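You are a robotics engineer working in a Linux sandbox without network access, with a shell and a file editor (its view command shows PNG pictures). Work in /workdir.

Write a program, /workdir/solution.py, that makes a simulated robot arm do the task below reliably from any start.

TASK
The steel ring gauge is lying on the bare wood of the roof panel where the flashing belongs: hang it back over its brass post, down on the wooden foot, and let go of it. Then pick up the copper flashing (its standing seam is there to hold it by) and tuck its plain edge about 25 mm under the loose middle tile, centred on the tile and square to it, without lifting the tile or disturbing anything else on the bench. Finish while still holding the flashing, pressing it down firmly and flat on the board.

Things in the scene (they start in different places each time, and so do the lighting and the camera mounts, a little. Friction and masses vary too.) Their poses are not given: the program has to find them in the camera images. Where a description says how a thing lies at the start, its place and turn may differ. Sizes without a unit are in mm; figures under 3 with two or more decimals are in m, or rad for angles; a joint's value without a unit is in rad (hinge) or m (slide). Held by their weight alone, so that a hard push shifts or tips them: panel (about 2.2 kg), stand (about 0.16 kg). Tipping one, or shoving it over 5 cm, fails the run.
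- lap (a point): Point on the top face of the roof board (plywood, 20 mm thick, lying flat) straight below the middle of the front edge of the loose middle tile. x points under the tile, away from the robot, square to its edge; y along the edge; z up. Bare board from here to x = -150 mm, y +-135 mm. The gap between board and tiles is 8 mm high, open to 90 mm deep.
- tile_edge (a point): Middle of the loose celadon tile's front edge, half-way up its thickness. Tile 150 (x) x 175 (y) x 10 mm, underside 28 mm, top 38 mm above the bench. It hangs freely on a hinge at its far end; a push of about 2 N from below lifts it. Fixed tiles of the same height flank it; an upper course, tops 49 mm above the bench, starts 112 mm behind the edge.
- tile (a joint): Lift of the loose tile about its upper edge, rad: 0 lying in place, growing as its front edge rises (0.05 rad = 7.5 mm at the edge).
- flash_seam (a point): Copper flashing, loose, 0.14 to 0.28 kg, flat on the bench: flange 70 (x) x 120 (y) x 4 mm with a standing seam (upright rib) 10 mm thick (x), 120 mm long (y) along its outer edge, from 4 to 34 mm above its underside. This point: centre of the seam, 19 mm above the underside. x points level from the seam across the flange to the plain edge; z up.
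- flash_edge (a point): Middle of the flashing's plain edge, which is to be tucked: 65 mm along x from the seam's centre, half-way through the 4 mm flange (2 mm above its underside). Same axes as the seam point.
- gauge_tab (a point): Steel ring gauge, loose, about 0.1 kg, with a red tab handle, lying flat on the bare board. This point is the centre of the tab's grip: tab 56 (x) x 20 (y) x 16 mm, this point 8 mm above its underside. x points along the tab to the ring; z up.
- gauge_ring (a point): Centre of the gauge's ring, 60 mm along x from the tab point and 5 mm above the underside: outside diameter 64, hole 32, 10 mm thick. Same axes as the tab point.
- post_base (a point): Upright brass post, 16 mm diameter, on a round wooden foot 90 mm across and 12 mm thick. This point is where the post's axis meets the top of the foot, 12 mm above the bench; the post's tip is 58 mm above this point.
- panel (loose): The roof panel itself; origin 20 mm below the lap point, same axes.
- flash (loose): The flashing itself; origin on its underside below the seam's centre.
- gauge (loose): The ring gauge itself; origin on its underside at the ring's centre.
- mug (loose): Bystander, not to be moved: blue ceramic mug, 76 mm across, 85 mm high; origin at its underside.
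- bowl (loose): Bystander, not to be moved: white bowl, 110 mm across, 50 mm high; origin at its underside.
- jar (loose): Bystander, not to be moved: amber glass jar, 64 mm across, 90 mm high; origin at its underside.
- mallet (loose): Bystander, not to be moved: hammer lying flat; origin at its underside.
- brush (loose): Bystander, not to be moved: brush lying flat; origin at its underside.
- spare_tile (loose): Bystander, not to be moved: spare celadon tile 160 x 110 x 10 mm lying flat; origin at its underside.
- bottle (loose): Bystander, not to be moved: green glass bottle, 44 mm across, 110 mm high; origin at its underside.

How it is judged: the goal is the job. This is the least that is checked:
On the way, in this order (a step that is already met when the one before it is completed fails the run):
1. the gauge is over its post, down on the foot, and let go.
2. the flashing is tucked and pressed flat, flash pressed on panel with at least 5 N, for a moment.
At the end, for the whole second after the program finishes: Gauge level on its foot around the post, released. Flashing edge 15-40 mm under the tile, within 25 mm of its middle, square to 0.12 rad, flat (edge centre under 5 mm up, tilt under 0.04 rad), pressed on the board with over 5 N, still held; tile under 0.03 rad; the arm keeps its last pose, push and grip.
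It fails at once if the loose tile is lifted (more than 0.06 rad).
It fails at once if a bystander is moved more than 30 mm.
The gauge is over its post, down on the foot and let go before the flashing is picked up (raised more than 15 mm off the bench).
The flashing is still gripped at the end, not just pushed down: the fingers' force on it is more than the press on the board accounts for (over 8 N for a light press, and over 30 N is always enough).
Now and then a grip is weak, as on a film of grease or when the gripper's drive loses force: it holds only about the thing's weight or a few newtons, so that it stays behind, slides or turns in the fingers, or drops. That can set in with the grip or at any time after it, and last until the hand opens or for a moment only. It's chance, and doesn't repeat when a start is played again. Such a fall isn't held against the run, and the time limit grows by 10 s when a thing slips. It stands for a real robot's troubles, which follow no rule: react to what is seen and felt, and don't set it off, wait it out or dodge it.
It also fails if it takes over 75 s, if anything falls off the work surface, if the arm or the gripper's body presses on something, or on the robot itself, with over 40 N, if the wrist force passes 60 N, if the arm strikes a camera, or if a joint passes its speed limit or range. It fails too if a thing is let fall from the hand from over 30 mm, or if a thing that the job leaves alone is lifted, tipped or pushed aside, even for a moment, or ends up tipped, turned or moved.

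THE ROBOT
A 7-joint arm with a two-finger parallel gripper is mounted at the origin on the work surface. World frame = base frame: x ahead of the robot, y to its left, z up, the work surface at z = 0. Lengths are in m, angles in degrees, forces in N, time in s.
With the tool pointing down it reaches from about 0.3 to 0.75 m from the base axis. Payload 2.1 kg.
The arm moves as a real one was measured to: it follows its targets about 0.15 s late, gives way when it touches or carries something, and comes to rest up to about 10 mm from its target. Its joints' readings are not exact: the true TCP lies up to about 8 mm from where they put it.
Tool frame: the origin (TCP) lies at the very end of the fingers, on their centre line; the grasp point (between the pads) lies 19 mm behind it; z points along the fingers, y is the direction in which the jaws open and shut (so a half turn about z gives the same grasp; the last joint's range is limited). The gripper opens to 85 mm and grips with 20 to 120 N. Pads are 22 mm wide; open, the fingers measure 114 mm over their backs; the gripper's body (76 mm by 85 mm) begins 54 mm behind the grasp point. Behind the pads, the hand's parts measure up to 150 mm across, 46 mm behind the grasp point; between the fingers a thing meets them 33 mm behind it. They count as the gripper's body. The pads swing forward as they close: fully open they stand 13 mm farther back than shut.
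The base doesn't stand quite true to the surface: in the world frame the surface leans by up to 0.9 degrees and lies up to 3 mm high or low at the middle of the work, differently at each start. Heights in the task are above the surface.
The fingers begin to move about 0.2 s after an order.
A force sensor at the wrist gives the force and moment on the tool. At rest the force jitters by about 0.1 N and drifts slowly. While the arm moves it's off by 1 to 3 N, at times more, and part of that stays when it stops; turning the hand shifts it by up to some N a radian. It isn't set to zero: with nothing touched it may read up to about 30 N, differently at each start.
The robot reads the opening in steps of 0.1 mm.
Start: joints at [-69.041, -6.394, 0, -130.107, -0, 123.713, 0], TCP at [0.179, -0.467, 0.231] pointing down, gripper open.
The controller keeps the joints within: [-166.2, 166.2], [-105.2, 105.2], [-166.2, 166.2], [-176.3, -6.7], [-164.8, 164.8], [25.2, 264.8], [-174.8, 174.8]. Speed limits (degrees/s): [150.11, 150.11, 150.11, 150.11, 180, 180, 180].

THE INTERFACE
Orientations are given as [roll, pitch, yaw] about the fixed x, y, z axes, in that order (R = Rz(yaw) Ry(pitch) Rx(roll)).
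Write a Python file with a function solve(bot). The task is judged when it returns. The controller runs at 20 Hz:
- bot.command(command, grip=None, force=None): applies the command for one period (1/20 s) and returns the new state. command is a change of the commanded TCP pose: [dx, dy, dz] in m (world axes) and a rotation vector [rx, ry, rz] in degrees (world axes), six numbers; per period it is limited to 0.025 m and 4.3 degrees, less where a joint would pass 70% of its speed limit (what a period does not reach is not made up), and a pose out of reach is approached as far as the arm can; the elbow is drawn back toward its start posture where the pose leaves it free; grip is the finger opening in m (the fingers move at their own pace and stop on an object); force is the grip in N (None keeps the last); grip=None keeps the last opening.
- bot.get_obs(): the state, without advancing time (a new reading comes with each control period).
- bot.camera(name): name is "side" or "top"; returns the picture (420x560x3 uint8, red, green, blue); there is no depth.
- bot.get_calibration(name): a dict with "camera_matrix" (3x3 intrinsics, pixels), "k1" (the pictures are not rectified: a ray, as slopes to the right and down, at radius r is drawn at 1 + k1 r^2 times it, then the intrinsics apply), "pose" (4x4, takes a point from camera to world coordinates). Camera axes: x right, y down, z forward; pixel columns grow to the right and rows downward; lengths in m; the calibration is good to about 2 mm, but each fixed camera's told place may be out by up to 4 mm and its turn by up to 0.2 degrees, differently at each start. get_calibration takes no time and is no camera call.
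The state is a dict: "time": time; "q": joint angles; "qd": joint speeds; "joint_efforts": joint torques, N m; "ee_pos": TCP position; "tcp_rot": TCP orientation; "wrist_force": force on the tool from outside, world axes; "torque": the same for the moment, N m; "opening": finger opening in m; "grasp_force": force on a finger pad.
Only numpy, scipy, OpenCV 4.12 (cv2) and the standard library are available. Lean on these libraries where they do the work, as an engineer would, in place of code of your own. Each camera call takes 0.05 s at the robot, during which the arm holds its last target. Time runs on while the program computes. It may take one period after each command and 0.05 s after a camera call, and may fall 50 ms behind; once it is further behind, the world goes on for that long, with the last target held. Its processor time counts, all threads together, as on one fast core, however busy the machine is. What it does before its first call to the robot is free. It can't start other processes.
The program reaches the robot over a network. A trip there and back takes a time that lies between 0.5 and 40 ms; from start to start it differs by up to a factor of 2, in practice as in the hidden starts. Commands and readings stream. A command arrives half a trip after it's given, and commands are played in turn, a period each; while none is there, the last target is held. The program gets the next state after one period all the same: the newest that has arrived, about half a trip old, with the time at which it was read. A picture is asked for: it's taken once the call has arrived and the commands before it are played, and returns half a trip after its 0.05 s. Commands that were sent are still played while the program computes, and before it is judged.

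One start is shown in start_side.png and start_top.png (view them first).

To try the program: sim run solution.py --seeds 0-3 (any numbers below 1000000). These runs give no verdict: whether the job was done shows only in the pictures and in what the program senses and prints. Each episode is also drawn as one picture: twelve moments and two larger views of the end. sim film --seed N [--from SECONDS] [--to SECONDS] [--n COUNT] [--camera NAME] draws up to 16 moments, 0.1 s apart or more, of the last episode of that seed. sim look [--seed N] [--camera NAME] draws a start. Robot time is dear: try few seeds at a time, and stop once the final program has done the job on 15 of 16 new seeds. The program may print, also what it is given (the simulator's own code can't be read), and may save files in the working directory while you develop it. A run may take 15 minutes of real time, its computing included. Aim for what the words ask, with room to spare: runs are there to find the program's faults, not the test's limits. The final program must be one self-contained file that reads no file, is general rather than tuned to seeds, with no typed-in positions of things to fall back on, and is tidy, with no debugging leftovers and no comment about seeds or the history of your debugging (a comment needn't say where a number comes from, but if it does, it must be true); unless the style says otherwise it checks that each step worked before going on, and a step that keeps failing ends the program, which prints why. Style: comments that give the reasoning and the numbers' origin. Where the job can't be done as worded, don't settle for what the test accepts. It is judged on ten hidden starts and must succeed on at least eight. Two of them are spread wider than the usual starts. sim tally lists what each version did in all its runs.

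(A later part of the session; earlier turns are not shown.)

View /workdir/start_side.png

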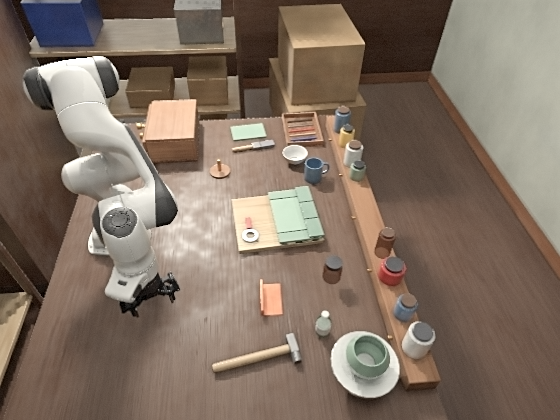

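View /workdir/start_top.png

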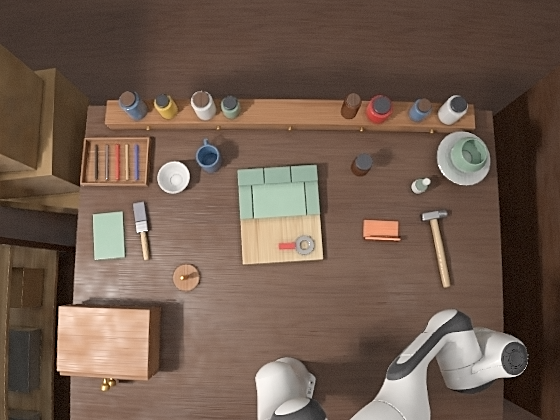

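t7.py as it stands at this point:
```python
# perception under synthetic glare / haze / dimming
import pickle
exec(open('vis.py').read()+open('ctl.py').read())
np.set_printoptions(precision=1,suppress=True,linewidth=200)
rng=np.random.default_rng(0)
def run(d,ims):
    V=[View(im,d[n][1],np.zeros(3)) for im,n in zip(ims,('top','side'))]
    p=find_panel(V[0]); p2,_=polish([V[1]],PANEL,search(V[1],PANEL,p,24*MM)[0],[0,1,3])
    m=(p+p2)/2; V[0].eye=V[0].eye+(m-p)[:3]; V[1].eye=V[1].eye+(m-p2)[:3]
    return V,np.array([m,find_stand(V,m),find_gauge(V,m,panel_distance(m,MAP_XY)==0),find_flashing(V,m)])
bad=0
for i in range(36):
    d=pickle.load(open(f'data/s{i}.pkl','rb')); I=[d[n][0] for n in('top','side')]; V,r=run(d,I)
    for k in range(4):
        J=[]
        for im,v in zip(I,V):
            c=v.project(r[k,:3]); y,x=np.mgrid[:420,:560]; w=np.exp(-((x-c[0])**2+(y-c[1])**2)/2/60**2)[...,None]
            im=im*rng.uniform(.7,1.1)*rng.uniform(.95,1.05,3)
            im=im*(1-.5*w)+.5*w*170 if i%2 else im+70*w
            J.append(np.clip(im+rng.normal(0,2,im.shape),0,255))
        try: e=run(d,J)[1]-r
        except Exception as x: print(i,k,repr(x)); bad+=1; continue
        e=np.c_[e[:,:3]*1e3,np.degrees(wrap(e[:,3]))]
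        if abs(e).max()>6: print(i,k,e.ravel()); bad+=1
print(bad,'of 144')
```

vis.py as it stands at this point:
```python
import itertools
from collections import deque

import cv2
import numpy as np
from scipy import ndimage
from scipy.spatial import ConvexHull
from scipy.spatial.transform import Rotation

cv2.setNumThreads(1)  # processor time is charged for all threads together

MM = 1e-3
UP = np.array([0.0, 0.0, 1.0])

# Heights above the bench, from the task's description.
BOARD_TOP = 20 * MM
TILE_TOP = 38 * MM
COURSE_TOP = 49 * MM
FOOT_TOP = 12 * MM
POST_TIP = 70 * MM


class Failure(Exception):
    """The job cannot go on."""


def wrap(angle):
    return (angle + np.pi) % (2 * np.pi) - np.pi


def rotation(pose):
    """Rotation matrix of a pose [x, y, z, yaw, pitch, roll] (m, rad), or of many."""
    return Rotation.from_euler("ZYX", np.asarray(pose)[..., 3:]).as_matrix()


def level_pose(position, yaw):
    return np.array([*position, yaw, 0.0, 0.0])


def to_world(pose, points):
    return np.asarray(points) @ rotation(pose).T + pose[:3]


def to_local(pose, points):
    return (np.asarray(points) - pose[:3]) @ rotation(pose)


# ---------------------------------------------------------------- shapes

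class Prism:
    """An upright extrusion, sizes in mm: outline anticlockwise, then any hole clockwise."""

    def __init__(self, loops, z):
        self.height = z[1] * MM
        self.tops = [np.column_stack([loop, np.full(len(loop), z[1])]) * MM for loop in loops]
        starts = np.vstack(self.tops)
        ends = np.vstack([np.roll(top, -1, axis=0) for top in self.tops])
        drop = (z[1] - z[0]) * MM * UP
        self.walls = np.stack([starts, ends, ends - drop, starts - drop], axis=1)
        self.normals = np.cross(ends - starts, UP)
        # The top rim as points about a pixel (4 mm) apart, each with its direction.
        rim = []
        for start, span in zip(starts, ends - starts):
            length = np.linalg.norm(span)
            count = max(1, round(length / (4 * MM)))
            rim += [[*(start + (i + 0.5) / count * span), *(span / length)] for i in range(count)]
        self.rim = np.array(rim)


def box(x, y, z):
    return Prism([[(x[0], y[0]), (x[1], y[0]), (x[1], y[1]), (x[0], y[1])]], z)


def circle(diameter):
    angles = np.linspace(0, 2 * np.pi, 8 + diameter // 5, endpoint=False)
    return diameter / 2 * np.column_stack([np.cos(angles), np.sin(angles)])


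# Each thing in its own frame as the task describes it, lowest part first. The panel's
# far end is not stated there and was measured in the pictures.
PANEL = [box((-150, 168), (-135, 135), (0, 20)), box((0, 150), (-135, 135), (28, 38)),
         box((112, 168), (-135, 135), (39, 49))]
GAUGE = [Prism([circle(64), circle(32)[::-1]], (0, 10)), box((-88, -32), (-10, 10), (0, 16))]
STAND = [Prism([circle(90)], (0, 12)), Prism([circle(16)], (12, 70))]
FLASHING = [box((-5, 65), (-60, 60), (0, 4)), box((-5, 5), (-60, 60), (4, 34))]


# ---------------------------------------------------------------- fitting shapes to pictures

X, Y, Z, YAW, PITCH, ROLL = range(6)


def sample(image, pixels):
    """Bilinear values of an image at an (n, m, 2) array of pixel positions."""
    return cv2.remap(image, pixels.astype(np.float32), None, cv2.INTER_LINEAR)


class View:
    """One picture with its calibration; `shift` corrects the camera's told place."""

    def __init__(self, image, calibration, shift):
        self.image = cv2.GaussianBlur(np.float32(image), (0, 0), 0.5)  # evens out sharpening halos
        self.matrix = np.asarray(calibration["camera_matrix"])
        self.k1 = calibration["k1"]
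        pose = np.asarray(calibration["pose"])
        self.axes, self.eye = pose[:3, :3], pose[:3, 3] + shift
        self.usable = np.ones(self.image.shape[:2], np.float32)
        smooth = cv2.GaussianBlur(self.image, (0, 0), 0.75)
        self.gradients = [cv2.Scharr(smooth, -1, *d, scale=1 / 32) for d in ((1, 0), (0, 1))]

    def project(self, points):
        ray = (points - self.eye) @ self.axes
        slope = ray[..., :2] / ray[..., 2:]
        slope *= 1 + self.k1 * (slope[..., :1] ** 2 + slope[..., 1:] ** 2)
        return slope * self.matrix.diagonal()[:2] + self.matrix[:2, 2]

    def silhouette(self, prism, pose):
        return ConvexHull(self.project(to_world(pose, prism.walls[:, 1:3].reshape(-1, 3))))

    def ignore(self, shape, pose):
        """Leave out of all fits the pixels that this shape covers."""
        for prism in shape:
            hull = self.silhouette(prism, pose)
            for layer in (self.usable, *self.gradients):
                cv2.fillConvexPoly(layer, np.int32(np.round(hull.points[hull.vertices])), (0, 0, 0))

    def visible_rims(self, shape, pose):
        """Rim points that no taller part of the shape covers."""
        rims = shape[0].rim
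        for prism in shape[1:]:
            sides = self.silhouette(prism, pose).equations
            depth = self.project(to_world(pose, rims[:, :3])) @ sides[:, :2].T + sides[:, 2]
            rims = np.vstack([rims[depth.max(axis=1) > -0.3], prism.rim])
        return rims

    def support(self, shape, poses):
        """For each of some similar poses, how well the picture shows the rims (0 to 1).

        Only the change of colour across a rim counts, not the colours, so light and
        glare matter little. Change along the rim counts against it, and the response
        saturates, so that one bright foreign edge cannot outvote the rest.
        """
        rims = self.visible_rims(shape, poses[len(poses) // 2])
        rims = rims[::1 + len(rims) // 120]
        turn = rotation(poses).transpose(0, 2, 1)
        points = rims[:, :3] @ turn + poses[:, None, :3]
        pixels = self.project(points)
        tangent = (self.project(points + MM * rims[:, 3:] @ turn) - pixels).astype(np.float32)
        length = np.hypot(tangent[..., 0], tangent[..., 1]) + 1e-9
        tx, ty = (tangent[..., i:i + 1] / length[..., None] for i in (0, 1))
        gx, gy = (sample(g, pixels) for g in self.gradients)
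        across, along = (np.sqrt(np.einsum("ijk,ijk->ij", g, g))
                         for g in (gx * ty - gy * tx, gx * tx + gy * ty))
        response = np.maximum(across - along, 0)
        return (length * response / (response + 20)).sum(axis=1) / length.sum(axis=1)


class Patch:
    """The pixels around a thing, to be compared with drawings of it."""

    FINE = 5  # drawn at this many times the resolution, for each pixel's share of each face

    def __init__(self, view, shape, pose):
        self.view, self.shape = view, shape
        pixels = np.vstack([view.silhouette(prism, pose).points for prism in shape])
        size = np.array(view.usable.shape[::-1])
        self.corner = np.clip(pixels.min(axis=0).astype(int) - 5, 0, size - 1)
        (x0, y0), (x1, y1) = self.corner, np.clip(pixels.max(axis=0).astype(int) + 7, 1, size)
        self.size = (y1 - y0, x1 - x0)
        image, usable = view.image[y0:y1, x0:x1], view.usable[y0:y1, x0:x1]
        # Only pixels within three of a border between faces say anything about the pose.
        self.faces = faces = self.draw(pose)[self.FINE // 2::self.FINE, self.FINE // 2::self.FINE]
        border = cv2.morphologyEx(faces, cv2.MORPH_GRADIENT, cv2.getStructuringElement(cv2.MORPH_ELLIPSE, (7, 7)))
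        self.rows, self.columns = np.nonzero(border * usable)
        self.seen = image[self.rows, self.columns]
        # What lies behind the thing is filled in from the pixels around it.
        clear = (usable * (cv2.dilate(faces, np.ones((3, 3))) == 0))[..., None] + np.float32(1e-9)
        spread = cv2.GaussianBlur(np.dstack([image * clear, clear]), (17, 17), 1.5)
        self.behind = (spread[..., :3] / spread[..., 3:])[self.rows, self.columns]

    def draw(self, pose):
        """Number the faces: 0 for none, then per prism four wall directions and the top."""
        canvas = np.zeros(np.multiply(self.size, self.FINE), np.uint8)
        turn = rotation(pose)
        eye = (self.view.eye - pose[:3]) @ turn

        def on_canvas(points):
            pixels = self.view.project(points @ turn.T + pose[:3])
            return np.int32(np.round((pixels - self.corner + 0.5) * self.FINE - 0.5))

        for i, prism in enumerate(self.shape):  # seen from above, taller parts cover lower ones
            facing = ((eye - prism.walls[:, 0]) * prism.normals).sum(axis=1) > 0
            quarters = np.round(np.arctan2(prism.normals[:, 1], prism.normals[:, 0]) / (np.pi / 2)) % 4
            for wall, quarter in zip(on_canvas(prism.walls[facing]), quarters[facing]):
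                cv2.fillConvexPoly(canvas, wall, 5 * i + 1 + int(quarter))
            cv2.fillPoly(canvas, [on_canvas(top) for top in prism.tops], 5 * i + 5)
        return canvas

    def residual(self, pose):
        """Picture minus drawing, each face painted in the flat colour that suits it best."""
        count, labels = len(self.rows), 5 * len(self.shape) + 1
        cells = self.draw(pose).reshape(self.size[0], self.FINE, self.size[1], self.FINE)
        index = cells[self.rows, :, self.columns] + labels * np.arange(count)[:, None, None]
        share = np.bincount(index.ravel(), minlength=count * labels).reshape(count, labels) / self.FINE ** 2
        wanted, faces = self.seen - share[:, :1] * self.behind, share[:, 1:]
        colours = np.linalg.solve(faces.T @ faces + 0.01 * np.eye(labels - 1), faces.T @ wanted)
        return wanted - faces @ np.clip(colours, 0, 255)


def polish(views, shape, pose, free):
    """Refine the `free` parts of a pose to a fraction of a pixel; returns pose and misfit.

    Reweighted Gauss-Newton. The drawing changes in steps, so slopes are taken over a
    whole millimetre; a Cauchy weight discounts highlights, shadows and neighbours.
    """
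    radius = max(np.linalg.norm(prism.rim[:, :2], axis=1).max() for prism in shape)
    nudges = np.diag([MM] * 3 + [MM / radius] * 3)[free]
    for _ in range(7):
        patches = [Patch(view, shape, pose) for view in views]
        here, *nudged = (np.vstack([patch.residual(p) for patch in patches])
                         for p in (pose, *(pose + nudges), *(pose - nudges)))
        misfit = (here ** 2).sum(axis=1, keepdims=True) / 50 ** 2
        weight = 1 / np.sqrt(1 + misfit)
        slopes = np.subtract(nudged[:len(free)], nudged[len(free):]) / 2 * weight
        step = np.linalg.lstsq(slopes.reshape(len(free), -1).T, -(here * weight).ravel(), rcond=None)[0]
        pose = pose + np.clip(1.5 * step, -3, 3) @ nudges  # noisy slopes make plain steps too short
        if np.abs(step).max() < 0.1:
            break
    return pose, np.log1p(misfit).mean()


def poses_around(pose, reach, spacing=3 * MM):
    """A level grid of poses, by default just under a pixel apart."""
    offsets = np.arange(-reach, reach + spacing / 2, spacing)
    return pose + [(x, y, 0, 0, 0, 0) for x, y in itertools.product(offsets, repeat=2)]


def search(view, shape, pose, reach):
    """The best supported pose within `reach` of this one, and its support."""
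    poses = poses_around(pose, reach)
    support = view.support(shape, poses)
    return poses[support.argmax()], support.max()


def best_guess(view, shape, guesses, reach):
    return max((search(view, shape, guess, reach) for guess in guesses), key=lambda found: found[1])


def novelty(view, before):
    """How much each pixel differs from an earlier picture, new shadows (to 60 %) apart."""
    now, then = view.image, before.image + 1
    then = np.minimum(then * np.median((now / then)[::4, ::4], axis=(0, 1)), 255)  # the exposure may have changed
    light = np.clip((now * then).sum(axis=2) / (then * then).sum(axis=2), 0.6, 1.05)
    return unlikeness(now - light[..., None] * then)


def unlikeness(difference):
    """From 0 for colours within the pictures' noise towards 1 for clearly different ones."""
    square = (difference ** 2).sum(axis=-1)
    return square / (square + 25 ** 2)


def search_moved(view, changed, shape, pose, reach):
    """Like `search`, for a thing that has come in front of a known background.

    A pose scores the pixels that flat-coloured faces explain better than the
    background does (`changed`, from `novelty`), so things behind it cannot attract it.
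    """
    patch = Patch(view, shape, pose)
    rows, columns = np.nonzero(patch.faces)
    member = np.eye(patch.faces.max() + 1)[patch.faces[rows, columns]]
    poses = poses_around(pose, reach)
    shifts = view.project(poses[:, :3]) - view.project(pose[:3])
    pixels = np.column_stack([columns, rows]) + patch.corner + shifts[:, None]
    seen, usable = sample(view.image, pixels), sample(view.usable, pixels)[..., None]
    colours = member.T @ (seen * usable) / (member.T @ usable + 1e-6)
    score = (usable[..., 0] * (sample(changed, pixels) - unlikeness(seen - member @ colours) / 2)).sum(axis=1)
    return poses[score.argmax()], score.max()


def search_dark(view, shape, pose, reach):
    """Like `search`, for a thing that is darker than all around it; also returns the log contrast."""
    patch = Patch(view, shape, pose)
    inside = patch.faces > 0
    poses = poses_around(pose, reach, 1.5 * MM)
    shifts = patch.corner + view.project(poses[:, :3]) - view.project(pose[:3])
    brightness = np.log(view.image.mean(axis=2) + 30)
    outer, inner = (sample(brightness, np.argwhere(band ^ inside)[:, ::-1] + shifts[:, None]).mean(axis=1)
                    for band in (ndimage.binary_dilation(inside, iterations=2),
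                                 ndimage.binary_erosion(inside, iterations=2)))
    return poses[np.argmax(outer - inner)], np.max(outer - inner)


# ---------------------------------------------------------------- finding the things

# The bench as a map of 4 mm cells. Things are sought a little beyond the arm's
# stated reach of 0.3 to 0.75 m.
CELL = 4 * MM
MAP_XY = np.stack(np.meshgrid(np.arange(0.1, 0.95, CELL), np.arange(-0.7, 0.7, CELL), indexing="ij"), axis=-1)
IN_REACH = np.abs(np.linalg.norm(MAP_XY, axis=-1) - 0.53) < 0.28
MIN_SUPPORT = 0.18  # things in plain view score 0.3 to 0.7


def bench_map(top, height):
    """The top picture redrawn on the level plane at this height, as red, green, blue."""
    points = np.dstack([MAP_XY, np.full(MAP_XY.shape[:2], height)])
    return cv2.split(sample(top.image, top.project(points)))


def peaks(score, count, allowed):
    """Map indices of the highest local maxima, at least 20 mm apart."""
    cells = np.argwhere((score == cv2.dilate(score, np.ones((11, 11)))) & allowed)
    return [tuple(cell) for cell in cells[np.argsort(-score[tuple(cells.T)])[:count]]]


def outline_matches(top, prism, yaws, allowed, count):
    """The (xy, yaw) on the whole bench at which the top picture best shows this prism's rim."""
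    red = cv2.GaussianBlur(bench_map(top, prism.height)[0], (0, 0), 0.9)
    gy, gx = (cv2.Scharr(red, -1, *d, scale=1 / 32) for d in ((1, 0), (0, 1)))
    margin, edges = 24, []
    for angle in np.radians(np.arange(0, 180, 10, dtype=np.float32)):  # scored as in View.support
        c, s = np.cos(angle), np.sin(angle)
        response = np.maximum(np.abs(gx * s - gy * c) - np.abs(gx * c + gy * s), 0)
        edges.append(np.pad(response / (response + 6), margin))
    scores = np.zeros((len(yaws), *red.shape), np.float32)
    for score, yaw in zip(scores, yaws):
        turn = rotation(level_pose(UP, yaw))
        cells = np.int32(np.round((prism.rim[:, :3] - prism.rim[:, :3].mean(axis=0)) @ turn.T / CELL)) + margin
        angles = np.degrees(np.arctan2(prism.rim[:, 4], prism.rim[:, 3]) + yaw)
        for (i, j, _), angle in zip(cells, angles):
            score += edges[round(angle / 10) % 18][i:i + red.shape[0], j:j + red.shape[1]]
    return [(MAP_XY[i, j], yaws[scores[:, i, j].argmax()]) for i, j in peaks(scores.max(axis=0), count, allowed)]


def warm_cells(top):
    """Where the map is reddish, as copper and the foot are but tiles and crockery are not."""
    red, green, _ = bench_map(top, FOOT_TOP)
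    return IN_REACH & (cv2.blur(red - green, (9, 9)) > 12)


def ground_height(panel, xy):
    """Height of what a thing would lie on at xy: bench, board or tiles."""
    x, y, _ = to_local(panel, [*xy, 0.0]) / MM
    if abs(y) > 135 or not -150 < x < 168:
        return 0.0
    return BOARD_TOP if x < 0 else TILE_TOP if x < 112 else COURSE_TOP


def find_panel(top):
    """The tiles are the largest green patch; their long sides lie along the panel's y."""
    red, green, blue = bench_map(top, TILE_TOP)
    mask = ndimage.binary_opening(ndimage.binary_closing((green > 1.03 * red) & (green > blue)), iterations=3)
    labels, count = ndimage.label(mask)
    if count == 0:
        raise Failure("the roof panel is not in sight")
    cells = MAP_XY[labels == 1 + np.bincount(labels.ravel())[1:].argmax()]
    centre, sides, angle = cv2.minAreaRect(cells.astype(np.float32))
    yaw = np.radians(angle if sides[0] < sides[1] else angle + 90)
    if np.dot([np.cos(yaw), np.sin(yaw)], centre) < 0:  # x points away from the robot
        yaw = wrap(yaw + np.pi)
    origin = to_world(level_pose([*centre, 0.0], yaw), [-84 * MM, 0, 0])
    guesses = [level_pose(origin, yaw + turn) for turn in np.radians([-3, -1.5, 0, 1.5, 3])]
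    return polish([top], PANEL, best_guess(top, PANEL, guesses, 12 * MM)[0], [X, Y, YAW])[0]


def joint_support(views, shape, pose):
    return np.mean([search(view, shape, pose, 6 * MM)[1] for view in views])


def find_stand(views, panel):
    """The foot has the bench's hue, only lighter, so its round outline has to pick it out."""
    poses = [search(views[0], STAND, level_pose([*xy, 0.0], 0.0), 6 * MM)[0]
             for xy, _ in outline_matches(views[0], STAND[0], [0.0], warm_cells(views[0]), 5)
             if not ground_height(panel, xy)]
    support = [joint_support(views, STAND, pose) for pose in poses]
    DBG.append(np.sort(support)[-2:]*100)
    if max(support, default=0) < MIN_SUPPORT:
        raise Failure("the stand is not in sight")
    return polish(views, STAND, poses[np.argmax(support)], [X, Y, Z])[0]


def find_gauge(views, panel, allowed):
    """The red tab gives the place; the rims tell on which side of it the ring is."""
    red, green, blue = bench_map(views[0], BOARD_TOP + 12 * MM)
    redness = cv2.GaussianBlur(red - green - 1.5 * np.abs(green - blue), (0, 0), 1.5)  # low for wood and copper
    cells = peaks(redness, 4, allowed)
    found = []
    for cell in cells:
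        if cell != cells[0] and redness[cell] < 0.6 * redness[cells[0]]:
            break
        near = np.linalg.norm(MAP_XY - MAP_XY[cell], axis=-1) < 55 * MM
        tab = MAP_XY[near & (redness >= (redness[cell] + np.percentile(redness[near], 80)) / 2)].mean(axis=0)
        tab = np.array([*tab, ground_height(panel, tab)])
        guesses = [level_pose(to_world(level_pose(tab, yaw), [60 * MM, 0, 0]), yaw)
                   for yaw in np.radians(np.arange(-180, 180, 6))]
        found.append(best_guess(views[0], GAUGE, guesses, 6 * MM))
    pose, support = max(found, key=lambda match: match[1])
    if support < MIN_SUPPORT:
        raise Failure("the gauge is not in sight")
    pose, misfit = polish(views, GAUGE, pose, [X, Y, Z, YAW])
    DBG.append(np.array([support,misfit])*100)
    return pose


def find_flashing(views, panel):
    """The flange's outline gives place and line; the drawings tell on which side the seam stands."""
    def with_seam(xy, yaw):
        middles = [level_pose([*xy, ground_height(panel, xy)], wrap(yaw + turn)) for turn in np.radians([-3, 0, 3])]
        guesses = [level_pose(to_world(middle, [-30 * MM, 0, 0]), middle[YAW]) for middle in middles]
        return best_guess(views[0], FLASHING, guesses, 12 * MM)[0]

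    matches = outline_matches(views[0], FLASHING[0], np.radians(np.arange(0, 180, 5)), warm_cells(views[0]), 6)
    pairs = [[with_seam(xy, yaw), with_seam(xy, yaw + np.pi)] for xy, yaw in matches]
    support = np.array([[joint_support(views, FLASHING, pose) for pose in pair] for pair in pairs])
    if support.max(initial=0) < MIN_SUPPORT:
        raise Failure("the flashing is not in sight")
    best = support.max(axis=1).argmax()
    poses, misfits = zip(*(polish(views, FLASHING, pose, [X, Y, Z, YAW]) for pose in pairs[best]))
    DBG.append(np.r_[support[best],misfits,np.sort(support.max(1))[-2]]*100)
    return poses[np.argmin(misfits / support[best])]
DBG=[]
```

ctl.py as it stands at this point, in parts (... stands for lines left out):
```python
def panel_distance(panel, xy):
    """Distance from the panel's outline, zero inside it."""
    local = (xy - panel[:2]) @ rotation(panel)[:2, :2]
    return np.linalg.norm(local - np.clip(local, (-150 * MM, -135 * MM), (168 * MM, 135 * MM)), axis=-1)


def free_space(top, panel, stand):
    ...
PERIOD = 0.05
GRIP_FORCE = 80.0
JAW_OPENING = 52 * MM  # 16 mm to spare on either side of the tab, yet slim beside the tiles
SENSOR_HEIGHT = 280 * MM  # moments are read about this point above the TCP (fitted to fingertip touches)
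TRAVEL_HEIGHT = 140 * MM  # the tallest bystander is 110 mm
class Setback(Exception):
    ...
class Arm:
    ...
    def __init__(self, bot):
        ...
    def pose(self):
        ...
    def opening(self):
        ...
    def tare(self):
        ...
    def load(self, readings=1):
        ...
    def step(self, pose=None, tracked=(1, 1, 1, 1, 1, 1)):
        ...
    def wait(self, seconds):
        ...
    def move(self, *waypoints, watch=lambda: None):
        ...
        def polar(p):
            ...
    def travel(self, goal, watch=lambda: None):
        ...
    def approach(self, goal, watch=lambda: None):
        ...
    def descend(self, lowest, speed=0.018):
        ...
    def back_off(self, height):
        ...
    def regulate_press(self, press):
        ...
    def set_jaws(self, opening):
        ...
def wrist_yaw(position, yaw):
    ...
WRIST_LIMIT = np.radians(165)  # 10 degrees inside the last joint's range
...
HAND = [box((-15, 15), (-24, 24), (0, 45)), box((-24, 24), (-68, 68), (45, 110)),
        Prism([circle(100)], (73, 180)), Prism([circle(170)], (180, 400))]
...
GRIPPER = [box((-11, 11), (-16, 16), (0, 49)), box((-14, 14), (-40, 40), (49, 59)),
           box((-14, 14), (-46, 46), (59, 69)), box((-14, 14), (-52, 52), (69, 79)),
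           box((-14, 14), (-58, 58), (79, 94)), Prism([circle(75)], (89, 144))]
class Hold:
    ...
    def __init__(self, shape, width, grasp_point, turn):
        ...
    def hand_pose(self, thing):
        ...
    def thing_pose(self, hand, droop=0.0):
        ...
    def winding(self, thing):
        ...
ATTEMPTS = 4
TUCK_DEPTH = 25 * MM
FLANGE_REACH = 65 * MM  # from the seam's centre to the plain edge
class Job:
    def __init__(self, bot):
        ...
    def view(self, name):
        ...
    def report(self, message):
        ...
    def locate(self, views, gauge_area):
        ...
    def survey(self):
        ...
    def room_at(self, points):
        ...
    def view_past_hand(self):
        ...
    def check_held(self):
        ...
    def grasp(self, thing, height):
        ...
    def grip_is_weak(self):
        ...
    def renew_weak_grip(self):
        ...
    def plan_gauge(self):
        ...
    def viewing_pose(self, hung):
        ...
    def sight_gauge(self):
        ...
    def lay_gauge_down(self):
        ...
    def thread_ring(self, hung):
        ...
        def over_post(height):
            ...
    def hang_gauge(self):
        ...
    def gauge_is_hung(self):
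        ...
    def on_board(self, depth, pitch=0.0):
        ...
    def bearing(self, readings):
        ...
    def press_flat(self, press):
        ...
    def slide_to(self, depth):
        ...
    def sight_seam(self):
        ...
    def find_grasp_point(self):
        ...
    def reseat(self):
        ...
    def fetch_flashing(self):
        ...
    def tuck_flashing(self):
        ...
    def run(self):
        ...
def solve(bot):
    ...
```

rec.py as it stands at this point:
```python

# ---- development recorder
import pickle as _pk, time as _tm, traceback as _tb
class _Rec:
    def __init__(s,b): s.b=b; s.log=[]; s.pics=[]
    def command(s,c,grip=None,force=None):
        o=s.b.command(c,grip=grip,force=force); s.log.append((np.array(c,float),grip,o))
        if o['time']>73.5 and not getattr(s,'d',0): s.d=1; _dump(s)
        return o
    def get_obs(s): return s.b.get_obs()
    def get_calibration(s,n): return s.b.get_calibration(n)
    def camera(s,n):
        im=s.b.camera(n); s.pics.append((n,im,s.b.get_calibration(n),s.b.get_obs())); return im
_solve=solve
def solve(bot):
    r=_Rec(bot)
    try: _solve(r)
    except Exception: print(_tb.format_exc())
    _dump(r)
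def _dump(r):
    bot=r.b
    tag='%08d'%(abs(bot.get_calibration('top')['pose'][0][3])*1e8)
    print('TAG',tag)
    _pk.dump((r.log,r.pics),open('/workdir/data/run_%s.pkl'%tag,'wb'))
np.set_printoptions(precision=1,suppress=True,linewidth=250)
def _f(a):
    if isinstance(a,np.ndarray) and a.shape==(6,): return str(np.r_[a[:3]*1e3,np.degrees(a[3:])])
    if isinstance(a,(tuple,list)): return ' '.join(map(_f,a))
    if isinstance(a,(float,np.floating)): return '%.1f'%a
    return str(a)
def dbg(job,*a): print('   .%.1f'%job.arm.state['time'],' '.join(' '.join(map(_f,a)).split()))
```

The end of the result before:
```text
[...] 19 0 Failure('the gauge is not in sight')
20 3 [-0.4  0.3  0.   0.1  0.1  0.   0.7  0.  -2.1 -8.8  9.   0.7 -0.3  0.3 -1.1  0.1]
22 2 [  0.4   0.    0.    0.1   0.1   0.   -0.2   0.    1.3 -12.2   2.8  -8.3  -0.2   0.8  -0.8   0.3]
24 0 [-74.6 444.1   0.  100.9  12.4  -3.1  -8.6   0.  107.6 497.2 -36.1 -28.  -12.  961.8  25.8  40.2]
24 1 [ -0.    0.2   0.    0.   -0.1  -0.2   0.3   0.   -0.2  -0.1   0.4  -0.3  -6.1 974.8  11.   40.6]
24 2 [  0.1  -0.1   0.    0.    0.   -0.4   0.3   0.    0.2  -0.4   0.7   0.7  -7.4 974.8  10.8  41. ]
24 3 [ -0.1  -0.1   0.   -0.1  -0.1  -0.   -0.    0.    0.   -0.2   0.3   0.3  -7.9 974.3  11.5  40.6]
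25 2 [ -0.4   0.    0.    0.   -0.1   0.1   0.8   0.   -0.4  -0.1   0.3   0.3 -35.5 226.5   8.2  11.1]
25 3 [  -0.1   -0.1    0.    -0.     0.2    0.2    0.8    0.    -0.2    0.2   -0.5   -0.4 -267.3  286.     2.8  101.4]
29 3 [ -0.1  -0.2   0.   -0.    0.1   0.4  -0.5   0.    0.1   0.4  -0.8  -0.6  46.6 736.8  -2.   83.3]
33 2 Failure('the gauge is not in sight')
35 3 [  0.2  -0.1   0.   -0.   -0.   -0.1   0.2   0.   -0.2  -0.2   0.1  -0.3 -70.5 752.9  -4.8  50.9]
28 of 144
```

```bash
cd /workdir; python3 - <<'E'
def cut(a,b,new):
    global s
    i=s.index(a); j=s.index(b,i); s=s[:i]+new+s[j:]
def rep(a,b):
    global s
    assert a in s,a
    s=s.replace(a,b)
s=open('vis.py').read()
cut("    red, green, blue = bench_map(top, TILE_TOP)","    centre, sides",'''    red, green, blue = bench_map(top, TILE_TOP)
    greenness = cv2.medianBlur(green - np.maximum(red, blue), 5)
    broad = cv2.blur(greenness, (41, 41))  # as wide as the tiled area, so the spare tile loses
    middle = np.unravel_index(broad.argmax(), broad.shape)
    # The board, the next greenest thing, is some 35 levels below the tiles.
    labels, _ = ndimage.label(ndimage.binary_opening(greenness > greenness[middle] - 15, iterations=3))
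    if not labels[middle]:
        raise Failure("the roof panel is not in sight")
    cells = MAP_XY[labels == labels[middle]]
''')
rep('''    pose, support = max(found, key=lambda match: match[1])
    if support < MIN_SUPPORT:
        raise Failure("the gauge is not in sight")
    pose, misfit = polish(views, GAUGE, pose, [X, Y, Z, YAW])
''','''    pose, support = max(found, key=lambda match: match[1])
    if support < MIN_SUPPORT:
        raise Failure("the gauge is not in sight")
    # A shadow's edge can pass for the rim, so refine from several starts and keep the best.
    starts = [pose + np.r_[x, y, 0, 0, 0, 0] * MM for x, y in ((0, 0), (5, 0), (-5, 0), (0, 5), (0, -5))]
    pose, misfit = min((polish(views, GAUGE, start, [X, Y, Z, YAW]) for start in starts), key=lambda fit: fit[1])
''')
rep("MIN_SUPPORT = 0.18","MIN_SUPPORT = 0.12")
rep('''    matches = outline_matches(views[0], FLASHING[0]''','''    def copper(pose):
        """How much redder than the bench most of the flange is; a tool's handle fills too little of it."""
        points = np.array(list(itertools.product(range(10, 56, 5), range(-50, 51, 10), [4]))) * MM
        redness = sample(views[0].image, views[0].project(to_world(pose, points)[None])) @ (2, -1, -1)
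        return max(np.percentile(redness, 30) - bench, 0) + 20

    bench = np.median(np.dstack(bench_map(views[0], 0.0))[IN_REACH] @ (2, -1, -1))
    matches = outline_matches(views[0], FLASHING[0]''')
rep("    best = support.max(axis=1).argmax()\n","    merit = support.max(axis=1) ** 2 * [copper(pair[0]) for pair in pairs]\n    best = merit.argmax()\n")
rep("np.sort(support.max(1))[-2]","np.sort(merit)[-2]/merit.max()")
open('vis.py','w').write(s)
E
export OPENBLAS_NUM_THREADS=1; python3 tv.py 0 36 | sed 's/P .* G/G/' & python3 t7.py > o7; wait; cat o7
```

```text
0 G [539.1 164.1  21.8 110.1] [36.7 12.7] F [ 518.8 -333.2   -3.9  -93.3] [39.7 55.5 27.7 14.6 13.2] t 0.08 0.56
1 G [498.9 -10.1  21.4  66.9] [34.7 17.8] F [ 547.6 -312.8   -0.6   10.1] [55.  43.5 13.  18.  41.7] t 0.11 0.58
2 G [526.5  49.   25.  -56.8] [40.4 22.7] F [593.1 304.2   1.7 116. ] [59.1 42.4 19.2 53.6 46.3] t 0.10 0.60
3 G [454.5  70.8  15.2  66.5] [36.4 16.9] F [ 499.5 -200.7   -1.5 -103.1] [39.9 59.1 34.9 21.7 23.3] t 0.09 0.57
4 G [524.7 -32.8  18.3  95. ] [37.  13.1] F [555.5 453.3   1.2 -78.1] [40.9 52.9 44.5 32.3 21.2] t 0.11 0.59
5 G [479.9 175.2  21.2 105.3] [39.2 20.3] F [508.6 373.3   2.7 -16.5] [44.  49.6 24.9 21.9 28.2] t 0.08 0.55
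6 G [482.9  65.7  22.2 -94.1] [34.1 17.6] F [ 453.2 -181.6    1.1 -109.4] [42.1 57.5 26.3 23.4 21.8] t 0.10 0.56
7 G [486.2 -24.4  21.7 -63.6] [34.9 13. ] F [569.3 314.8   2.2 121.3] [56.9 37.1 14.8 42.8 22.1] t 0.08 0.53
8 G [495.6 151.1  20.8  90.5] [49.6 14.1] F [ 442.8 -402.8    1.3  -36.8] [41.8 56.9 28.9 14.1  9.8] t 0.05 0.50
9 G [ 478.9 -123.9   20.4   10.3] [35.3 15.5] F [ 388.1 -426.1    1.1   61.5] [53.2 36.2 13.6 27.5 22.9] t 0.10 0.52
10 G [ 469.4 -169.2   22.5  -50.7] [35.9 13. ] F [ 608.8 -335.5   -3.7 -136.1] [39.  58.7 28.4 18.3 22.1] t 0.10 0.54
11 G [424.4 138.4  18.6  93.5] [41.8 14.1] F [ 430.7 -377.3    0.3  -17.2] [44.1 52.9 22.4 13.9 20.7] t 0.10 0.52
12 G [464.1  60.8  18.8  86.5] [38.1 20.2] F [ 550.2 -314.4    2.6   48.1] [51.5 43.5 15.4 43.  26.2] t 0.06 0.51
13 G [ 462.6 -118.8   19.     4.2] [36.7 15.4] F [571.3 258.1  -1.8  62.1] [57.5 35.1 17.7 49.1 12.4] t 0.06 0.52
14 G [452.2  94.1  16.9  92.1] [35.9 17.3] F [ 596.4 -390.3    3.1  120.9] [53.5 37.  12.7 47.  33.1] t 0.09 0.53
15 G [484.  -30.3  20.1  48.3] [45.  13.6] F [365.1 334.4   3.2  12.3] [46.8 36.5 16.8 27.8 40.2] t 0.09 0.52
16 G [442.4 -56.7  18.3  80.5] [37.5 13.3] F [419.  346.8  -5.1 -49.9] [34.1 50.7 20.  15.6 38.7] t 0.09 0.54
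17 G [ 511.1   43.5   26.4 -106.9] [34.7 17.2] F [ 520.3 -260.7   -3.2 -127.8] [34.3 50.7 35.8 20.1 18.1] t 0.09 0.55
18 G [ 433.4  109.4   23.6 -132.8] [35.8 17.1] F [ 420.5 -350.2   -5.6  -36.6] [38.8 49.7 31.2 17.6 54.1] t 0.08 0.56
19 G [518.9  -1.3  23.3 -41.8] [32.3 19.9] F [438.2 363.    2.6 -36.6] [40.6 58.6 45.1 31.6 10. ] t 0.10 0.58
20 G [ 424.6   77.7   17.3 -107.5] [35.  15.6] F [505.  339.2  -7.4  61.4] [56.9 38.4 14.2 45.8 20. ] t 0.10 0.55
21 G [443.8  95.6  19.6 128.8] [37.5 18. ] F [ 479.5  404.    -4.3 -171.2] [50.3 64.6 35.9 14.8 14.8] t 0.08 0.56
22 G [ 522.7 -121.1   19.1   -3.5] [37.7 16.3] F [ 522.9 -408.4    1.3 -143.2] [38.7 49.7 18.8 15.2 26. ] t 0.08 0.58
23 G [498.  -72.7  22.6  -2.9] [36.  13.2] F [ 410.9 -420.7   -1.4  -33.3] [45.  60.3 37.2 24.7 18.3] t 0.11 0.60
24 G [461.   14.2  19.6 -86.9] [38.2 14. ] F [ 452.5 -493.5   -5.6   62.2] [51.8 37.2 11.8 15.3 29.6] t 0.10 0.55
25 G [ 484.9  -36.1   20.7 -122.9] [34.1 18.4] F [492.6 246.2   0.4  78.6] [46.6 29.  12.2 25.1 15.6] t 0.09 0.55
26 G [485.4 -84.5  20.5 -37. ] [34.2 16. ] F [ 595.5 -303.9   -1.   -96.2] [43.5 56.2 29.  22.7 46.6] t 0.10 0.56
27 G [ 535.8 -151.9   19.4  -76.7] [42.5 14.4] F [ 505.7 -408.7   -2.7  171.6] [56.1 41.7 12.6 22.3 18.2] t 0.11 0.57
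28 G [469.5 -77.4  20.1 -51. ] [37.5 14.5] F [433.1 287.8  -0.9 -88. ] [44.1 57.6 32.  21.5 17.8] t 0.08 0.55
29 G [473.4 -11.5  18.9  38.7] [37.8 14.9] F [ 450.3 -274.3    1.6   -3.4] [53.  49.  12.9 19.2 25. ] t 0.11 0.61
30 G [ 439.9 -159.2   19.1  -74.4] [40.6 17.4] F [ 537.8 -427.4    0.8  163.6] [59.2 44.5 22.2 28.6 10.5] t 0.09 0.60
31 G [506.9   2.5  18.  111.3] [37.  19.3] F [ 496.6 -294.2   -1.8 -141.7] [41.3 61.4 41.4 22.8 26.4] t 0.08 0.55
32 G [503.  -85.8  19.3 -44.5] [38.  17.4] F [446.7 483.    0.2 -67.2] [50.1 64.1 59.3 30.1 14.5] t 0.07 0.56
33 G [499.1 -85.3  25.7 -72.6] [33.1 11.7] F [387.4 416.8  -3.3 -52.9] [44.9 60.5 54.3 30.5 10.9] t 0.09 0.57
34 G [455.3 -36.6  20.5 134.5] [35.3 11.1] F [447.8 233.7   0.2 113.4] [52.4 35.2 14.4 37.7 25.6] t 0.07 0.51
35 G [ 422.5  -79.2   21.8 -118.1] [32.8 18.7] F [ 527.1 -247.1   -1.5 -122.8] [39.8 57.9 34.9 19.2 24.8] t 0.05 0.51
0 0 [ 11.6 -96.5   0.   93.   -0.2  -1.4   1.7   0.   -4.7  -2.2  32.   -1.4   0.4  -0.5   1.5  -0.1]
1 3 [  -0.    -0.2    0.    -0.2    0.    -0.3    0.2    0.     0.4   -1.     1.4   -0.5 -321.9  843.9    1.8  169.9]
3 0 [ -50.6  456.     0.   105.3 -361.7  102.2    4.8    0.    47.3  352.7   10.1  133.5   13.5   10.8    1.9   -0.4]
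3 3 [  -0.    -0.2    0.    -0.2    0.1    0.6   -0.8    0.    -0.3    0.3   -0.6   -0.5  -16.9  650.2   -0.6 -154.1]
4 0 [  3.7 -97.9   0.   88.8  -0.4  -3.8  10.8   0.   -1.5  -7.   16.8  -0.4   2.1  -9.3   4.4   0.8]
4 2 [  6.8 -88.6   0.   91.4   5.4   1.4  -3.    0.    4.1   2.6   9.4  -0.2   7.2   3.   -2.    0.4]
6 0 [  28.1  -86.9    0.    90.9    1.7    2.6   -4.     0.    -9.  -280.     7.2  -47.5    2.2    1.9   -7.5   -0.1]
8 0 [ 154.2 -593.     0.   -97.9   -0.1   15.5   -7.7    0.   137.4 -588.5    8.9  165.3   -1.1   10.    -7.    -0. ]
9 2 [-23.5  53.    0.  -90.3   2.7 -13.2   2.1   0.   -1.9  -6.7  26.7   1.    1.7 -12.6   3.1   0.1]
9 3 [  0.1  -0.    0.   -0.1  -0.2   0.3  -0.3   0.    0.4  -0.1  -0.1  -0.9  45.7 917.2   3.6  32.9]
10 0 [ 12.6 -87.8   0.   89.3   2.1   0.9  -1.1   0.    1.    1.8   7.3  -0.7   1.1   1.4  -1.4   0.6]
11 3 [   0.1    0.2    0.    -0.     0.1    0.6   -1.     0.     0.     0.2   -0.5    0.4 -208.5  906.1    3.  -162. ]
15 3 [   0.1    0.     0.     0.    -0.1   -0.     0.1    0.    -0.1   -0.3    0.3    0.     7.1 -399.6   16.5  -27.8]
17 0 [-12.3   0.9   0.    0.1  11.9  -1.   -0.8   0.   14.3   0.4  -6.9  -0.1 -80.7 811.8  -2.   43.8]
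17 3 [  0.   -0.2   0.    0.    0.1   0.1  -0.2   0.    0.1   1.1  -1.2  -0.1 -89.9 817.2  -9.   42. ]
19 0 [-66.3  48.4   0.   -1.8 -14.8  -8.7  10.1   0.  -18.5 -15.1   3.4  -5.2 -13.8  -9.2  -6.7  -0.9]
20 2 [ 33.1 -85.4   0.   90.3   1.   -0.    2.1   0.    2.3  -2.4  32.7  -0.    4.1   0.6  -4.   -0.5]
20 3 [  -0.3    0.3    0.    -0.     0.    -0.2    0.4    0.    -0.3   -2.5    2.7    0.7 -125.1 -347.8   20.1  -60.8]
21 0 [-13.8 -71.6   0.   94.3   9.9  13.   -6.1   0.    8.2  13.8  23.9   0.9  10.4  14.8  -0.8   0.2]
22 0 [  91.2 -493.5    0.    -3.    -9.1  -18.6    1.6    0.   113.9 -415.8   29.5 -157.3   -9.2  -19.    -6.8    0.3]
22 2 Failure('the gauge is not in sight')
23 0 [ -7.2   1.6   0.    0.    7.6  -2.5   2.7   0.    5.3  -3.4   3.7  -1.5  58.5 -39.5  -1.5 179.6]
23 2 [  9.3 -97.7   0.   89.1  -2.  -10.6  16.3   0.   -0.7  -5.8  16.9   0.1  -1.7 -10.9  -4.9  -0.3]
23 3 [ -5.6   1.2   0.   -0.1   5.5  -2.4   3.8   0.   -0.1  -2.4   3.5  -1.   59.5 -40.   -1.8 179.7]
24 0 [ 197.1 -733.4    0.    48.7   10.8   -2.1   -2.9    0.   245.5 -438.6  -17.2 -138.9    7.7    2.8   10.6   -0. ]
24 2 [ -9.1 -74.1   0.   93.5  -1.9  17.7  -1.1   0.   -3.9  17.2  17.6   0.4  -2.9  25.9  21.6   0.8]
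25 3 [   0.     0.1    0.    -0.     0.5    0.2   -0.4    0.    -0.2    0.3   -0.6   -0.4 -266.6  286.3    1.2  101.3]
26 2 Failure('the gauge is not in sight')
27 0 [-25.8   2.6   0.    0.1  21.   -3.4   4.1   0.   22.7  -4.6 -12.8  -0.4  21.2  -2.2   1.8  -0. ]
28 0 [  4.  -95.2   0.   88.4   0.3  -2.3  12.9   0.    0.3  -6.7  15.5   0.3   0.   -8.7   8.6   0.2]
29 3 [-141.8 -115.8    0.   -20.5   -7.1  -11.1    7.4    0.    -6.2   -7.4   11.1    0.8   17.7  785.2    0.6  -97.4]
31 3 [  -0.2    0.3    0.    -0.1    0.1    0.4   -0.5    0.     0.2    0.3   -1.2   -0.2 -271.6  820.8    7.   -37. ]
32 0 [ -14.9  -92.4    0.    92.3 -138.   692.9   -8.4    0.   -10.6   -3.8   15.3    3.5  -11.    -6.7    2.3   -0. ]
33 2 [ 43.   78.    0.  -89.2  -0.   -0.4   6.6   0.   -1.9  -2.6   6.9  -0.6   1.5  -5.3   8.9   0.1]
34 0 [  29.1   78.4    0.   -91.6    0.9   -8.    11.1    0.    -0.7   -9.6   24.     0.1  -21.7   42.2   -5.3 -178.8]
35 3 [  -0.2    0.5    0.    -0.1    0.2    1.    -1.4    0.     0.1    0.6   -1.3   -0.2 -187.8  318.8   16.9  138.2]
36 of 144
```

```bash
cd /workdir; python3 - <<'E'
def cut(a,b,new):
    global s
    i=s.index(a); j=s.index(b,i); s=s[:i]+new+s[j:]
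def rep(a,b):
    global s
    assert a in s,a
    s=s.replace(a,b)
s=open('vis.py').read()
cut("def find_panel","def joint_support",'''def find_panel(top):
    """The tiles are the largest green patch; its long sides lie along the panel's y."""
    red, green, blue = bench_map(top, TILE_TOP)
    guesses = []
    for ratio in (0.96, 1.0, 1.04, 1.08):  # the light's colour varies: let the rims choose the threshold
        mask = ndimage.binary_closing((green > ratio * red) & (green > 0.95 * blue))
        labels, count = ndimage.label(ndimage.binary_opening(mask, iterations=3))
        if count == 0:
            continue
        cells = MAP_XY[labels == 1 + np.bincount(labels.ravel())[1:].argmax()]
        centre, sides, angle = cv2.minAreaRect(cells.astype(np.float32))
        yaw = np.radians(angle if sides[0] < sides[1] else angle + 90)
        if np.dot([np.cos(yaw), np.sin(yaw)], centre) < 0:  # x points away from the robot
            yaw = wrap(yaw + np.pi)
        origin = to_world(level_pose([*centre, 0.0], yaw), [-PANEL_END / 2 * MM, 0, 0])
        guesses += [level_pose(origin, yaw + turn) for turn in np.radians([-2, 0, 2])]
    pose, support = best_guess(top, PANEL, guesses, 12 * MM)
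    if support < MIN_SUPPORT:
        raise Failure("the roof panel is not in sight")
    return polish([top], PANEL, pose, [X, Y, YAW])[0]


''')
rep("    return max((search(view, shape, guess, reach) for guess in guesses), key=lambda found: found[1])","    matches = [search(view, shape, guess, reach) for guess in guesses]\n    return max(matches, key=lambda match: match[1], default=(None, 0.0))")
cut("# Each thing in its own","GAUGE = ",'''# Each thing in its own frame as the task describes it, lowest part first.
PANEL_END = 168  # the far end is not stated there and was measured in the pictures
PANEL = [box((-150, PANEL_END), (-135, 135), (0, 20)), box((0, 150), (-135, 135), (28, 38)),
         box((112, PANEL_END), (-135, 135), (39, 49))]
''')
rep("< x < 168","< x < PANEL_END")
cut("    def copper(pose)","    matches = outline_matches(views[0], FLASHING",'''    def copper(pose):
        """How much redder the flange is than its surroundings; a tool's handle fills too little of it."""
        grid = np.array(list(itertools.product(range(-25, 86, 5), range(-80, 81, 10), [4])))
        beyond = np.max(np.abs(grid[:, :2] - (30, 0)) - (35, 60), axis=1)
        redness = sample(views[0].image, views[0].project(to_world(pose, grid * MM)[None]))[0] @ (2, -1, -1)
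        return max(np.percentile(redness[beyond < -5], 30) - np.percentile(redness[beyond > 5], 60), 0) + 5

''')
open('vis.py','w').write(s)
s=open('ctl.py').read(); rep("(168 * MM, 135","(PANEL_END * MM, 135"); open('ctl.py','w').write(s)
s=open('rec.py').read()
rep("    try: _solve(r)\n","""    try:
        _solve(r)
        if CHECK and _J:
            j=_J[0]; j.arm.trim[2]=0; j.arm.set_jaws(.026); j.arm.back_off(.004); j.arm.travel(j.arm.home); j.view('top'); j.view('side')
""")
rep("def dbg(job,*a): print(","_J=[]\ndef dbg(job,*a): _J.append(job); print(")
open('rec.py','w').write(s)
E
export OPENBLAS_NUM_THREADS=1; python3 t7.py > o7 & (cat vis.py ctl.py rec.py; echo CHECK=1) > dev.py; sim run dev.py --seeds 18,21,24; wait; cat o7
```

```text
seed 18: ran (41.68 s, 0.86 s of it while the program computed)
  peaks (forces smoothed over 0.04 s; joint_speed as a share of its limit): {'wrist_N': 23.04, 'joint_speed': 0.45}
  printed:
       .0.1 P [518.5 78.4 0. -14.1 0. 0. ] S [531.3 379. 4.2 0. 0. 0. ] G [ 432.4 108.8 24.2 -133.4 0. 0. ] F [ 420.4 -350.3 -5.7 -36.4 0. 0. ] 29.6 62.5 35.9 19.1 38.8 49.7 31.1 17.2 25.6
       .0.1 plan 1.8 [531.3 379. 16.2 5.7 0. 0. ]
       .6.1 touch [ 0.4 -0.3 -3.9 -0. -0. 0. ] [-5.1 -1.6 10. ]
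       .7.0 closed [-0.2 -0.8 2.2 0.1 0.4 0.2] [-0.3 -0.2 -1.7] 17.8 79.9
       .10.6 sight [ 7.5 -1. 0. ] 63.5 46.6 5.3 4.0 4.2 0.5 0.6 mis 11.5 droop 0.8
       .15.8 foot [ 0.2 0.1 2.1 -0. -0.2 0.1] [-1.4 -0.2 6.2]
       .17.8 hung [0. 3. 0. 0. 0. 0.] 61.3 [2.3 3.5 0. 0. 0. 0. ]
     17.8 s  hanging the gauge: done
       .23.3 touch [-0.2 0.4 4.5 -0. 0. -0.1] [-4.3 3.6 14.4]
       .24.2 closed [ 0.5 0.8 10.5 0. 0. -0.5] [ 0. -0.1 0.4] 8.6 80.5
       .29.5 board -0.0 [-1.5 -0.1 4.2]
       .31.6 press 5 14.6 [14.4 -8.7] [-2.7 0.9 14.6] [434.3 100.6 14.2 -14.6 -1.1 0.3]
       .31.6 seam 50.9 depth -28.0 skew [ 4.5 -6. 4.7] y 5.8
       .31.7 along 2.2 9.0
       .36.4 press 5 18.4 [38.5 12.3] [-5.7 -1.5 18.4] [479.9 88.1 21. -14. -0.7 0.1]
       .36.5 seam 55.8 depth 25.1 skew [ 4.5 -6. 5.7] y 0.0
     36.5 s  the edge is 25 mm under the tile, pressed with 18 N
     36.5 s  tucking the flashing: done
    TAG 33007338
seed 21: ran (42.57 s, 0.86 s of it while the program computed)
  peaks (forces smoothed over 0.04 s; joint_speed as a share of its limit): {'wrist_N': 22.98, 'joint_speed': 0.52}
  printed:
       .0.1 P [540.2 45.2 0. -14.2 0. 0. ] S [ 423.3 -426.5 4.5 0. 0. 0. ] G [443.9 95.8 18.9 129.1 0. 0. ] F [ 479.5 403.4 -3. -171.1 0. 0. ] 30.0 65.2 37.0 17.8 49.5 64.4 37.7 14.5 15.2
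       .0.1 plan 0.3 [ 423.3 -426.5 16.5 -166.4 0. 0. ]
       .5.6 touch [-0.2 -0.1 2.3 0. -0.2 -0. ] [-4.4 -1.3 9.1]
       .6.5 closed [ 0.5 -0.7 8.5 -0.4 -0.6 0.4] [-0. 0.2 -1.5] 17.8 80.9
       .9.5 sight [-3.3 -4.3 0. ] 168.3 161.9 110.0 75.0 39.3 23.0 10.9 mis 15.3 droop 0.7
       .14.1 foot [ 0.8 -0.2 4.7 -0. 0. -0.1] [0.4 0.7 4.7]
       .15.9 hung [0. 3. 0. 0. 0. 0.] 187.7 [0. 3. 0. 0. 0. 0.]
     15.9 s  hanging the gauge: done
       .21.9 touch [ 1.2 -0.5 3. 0.1 -0.1 0.2] [-0.8 -0.6 4.5]
       .22.8 closed [-0.5 -1.7 9. -0. 0.2 0.3] [0. 0.2 0.4] 8.6 81.0
       .28.8 board 0.3 [-0.9 -0.1 4.5]
       .28.8 press 0 3.6 [50.6 10.2] [-0.7 -0.1 3.6] [454.3 67.7 18. -14.5 0.2 0.1]
     28.8 s  the flashing is not held properly: gripping it anew on the board
       .32.6 press 5 14.2 [33.5 2.4] [-2.1 -0.5 14.2] [456.1 68.4 19.3 -14.2 0.6 0.1]
       .32.7 seam 54.2 depth -26.5 skew [ 3. -6. 8.3] y 7.0
       .32.7 along -6.4 6.0
       .37.3 press 5 19.3 [34. -6.5] [-4.7 -0.6 19.3] [502.5 54.7 19.7 -14.1 0.8 0.2]
       .37.4 seam 53.0 depth 26.2 skew [ 3. -6. 8.] y 0.0
     37.4 s  the edge is 26 mm under the tile, pressed with 19 N
     37.4 s  tucking the flashing: done
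    TAG 37951394
seed 24: ran (40.86 s, 0.71 s of it while the program computed)
  peaks (forces smoothed over 0.04 s; joint_speed as a share of its limit): {'wrist_N': 24.81, 'joint_speed': 0.38}
  printed:
       .0.1 P [505. 68.3 0. 0.5 0. 0. ] S [452.3 289. 0. 0. 0. 0. ] G [461.1 14.1 19.7 -86.7 0. 0. ] F [ 452.5 -493.4 -5.8 62.2 0. 0. ] 26.3 65.0 38.3 14.2 51.8 37.2 11.8 15.8 23.7
       .0.1 plan 0.0 [452.3 289. 12. -90.2 0. 0. ]
       .5.8 touch [ 0.4 -0.1 -0.3 0.1 -0.1 0. ] [-4.6 -1.2 8.9]
       .6.7 closed [-0.1 -0.6 5.9 -0.6 -0.1 0.6] [-0. 0.1 -0.7] 18.0 77.0
       .9.3 sight [0.9 6.8 0. ] 45.9 37.5 23.5 8.2 7.9 14.2 34.0 mis 44.3 droop -1.3
       .14.3 foot [-0.4 -0.4 3.8 0. 0.1 0.1] [-0.3 -0.1 4.1]
       .16.3 hung [0. 6. 0. 0. 0. 0.] 58.0 [-1. 5.1 0. 0. 0. 0. ]
     16.3 s  hanging the gauge: done
       .22.6 touch [ 0.6 -0.3 -0.3 0. -0. -0. ] [-0.8 0.9 5.5]
       .23.5 closed [-0.7 1.8 5.3 -0. -0.1 -0.1] [-0.4 -0.1 -0.1] 8.6 80.9
       .29.3 board 0.5 [-1. -0.5 4.3]
       .30.9 press 5 13.9 [ 8.5 -13.3] [-2.2 0.9 13.9] [419. 67.8 18.1 0.1 -1.1 1.3]
       .30.9 seam 46.5 depth -28.5 skew [ 7.5 -0. 3.5] y 0.3
       .31.0 along 6.6 -0.0
       .35.7 press 5 18.9 [35.6 17.3] [-5.5 -0.6 18.9] [465.4 68. 20.8 0.6 -0.7 1. ]
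       .35.8 seam 54.6 depth 25.3 skew [ 7.5 -0. 4.4] y 0.1
     35.8 s  the edge is 25 mm under the tile, pressed with 19 N
     35.8 s  tucking the flashing: done
    TAG 33758567
seed 18 drawn, picture: /workdir/pics/film_50_18.png
seed 21 drawn, picture: /workdir/pics/film_50_21.png
seed 24 drawn, picture: /workdir/pics/film_50_24.png
3 run
5 1 [-0.1  0.2  0.  -0.1  0.4 -1.1 -6.3  0.   0.  -0.3 -0.2  0.  -0.  -0.5  1.7  0. ]
20 3 [  -0.1    0.3    0.     0.1    0.2   -0.1    0.2    0.    -0.7   -2.9    3.     0.  -125.2 -348.2   22.7  -60.9]
2 of 144
```

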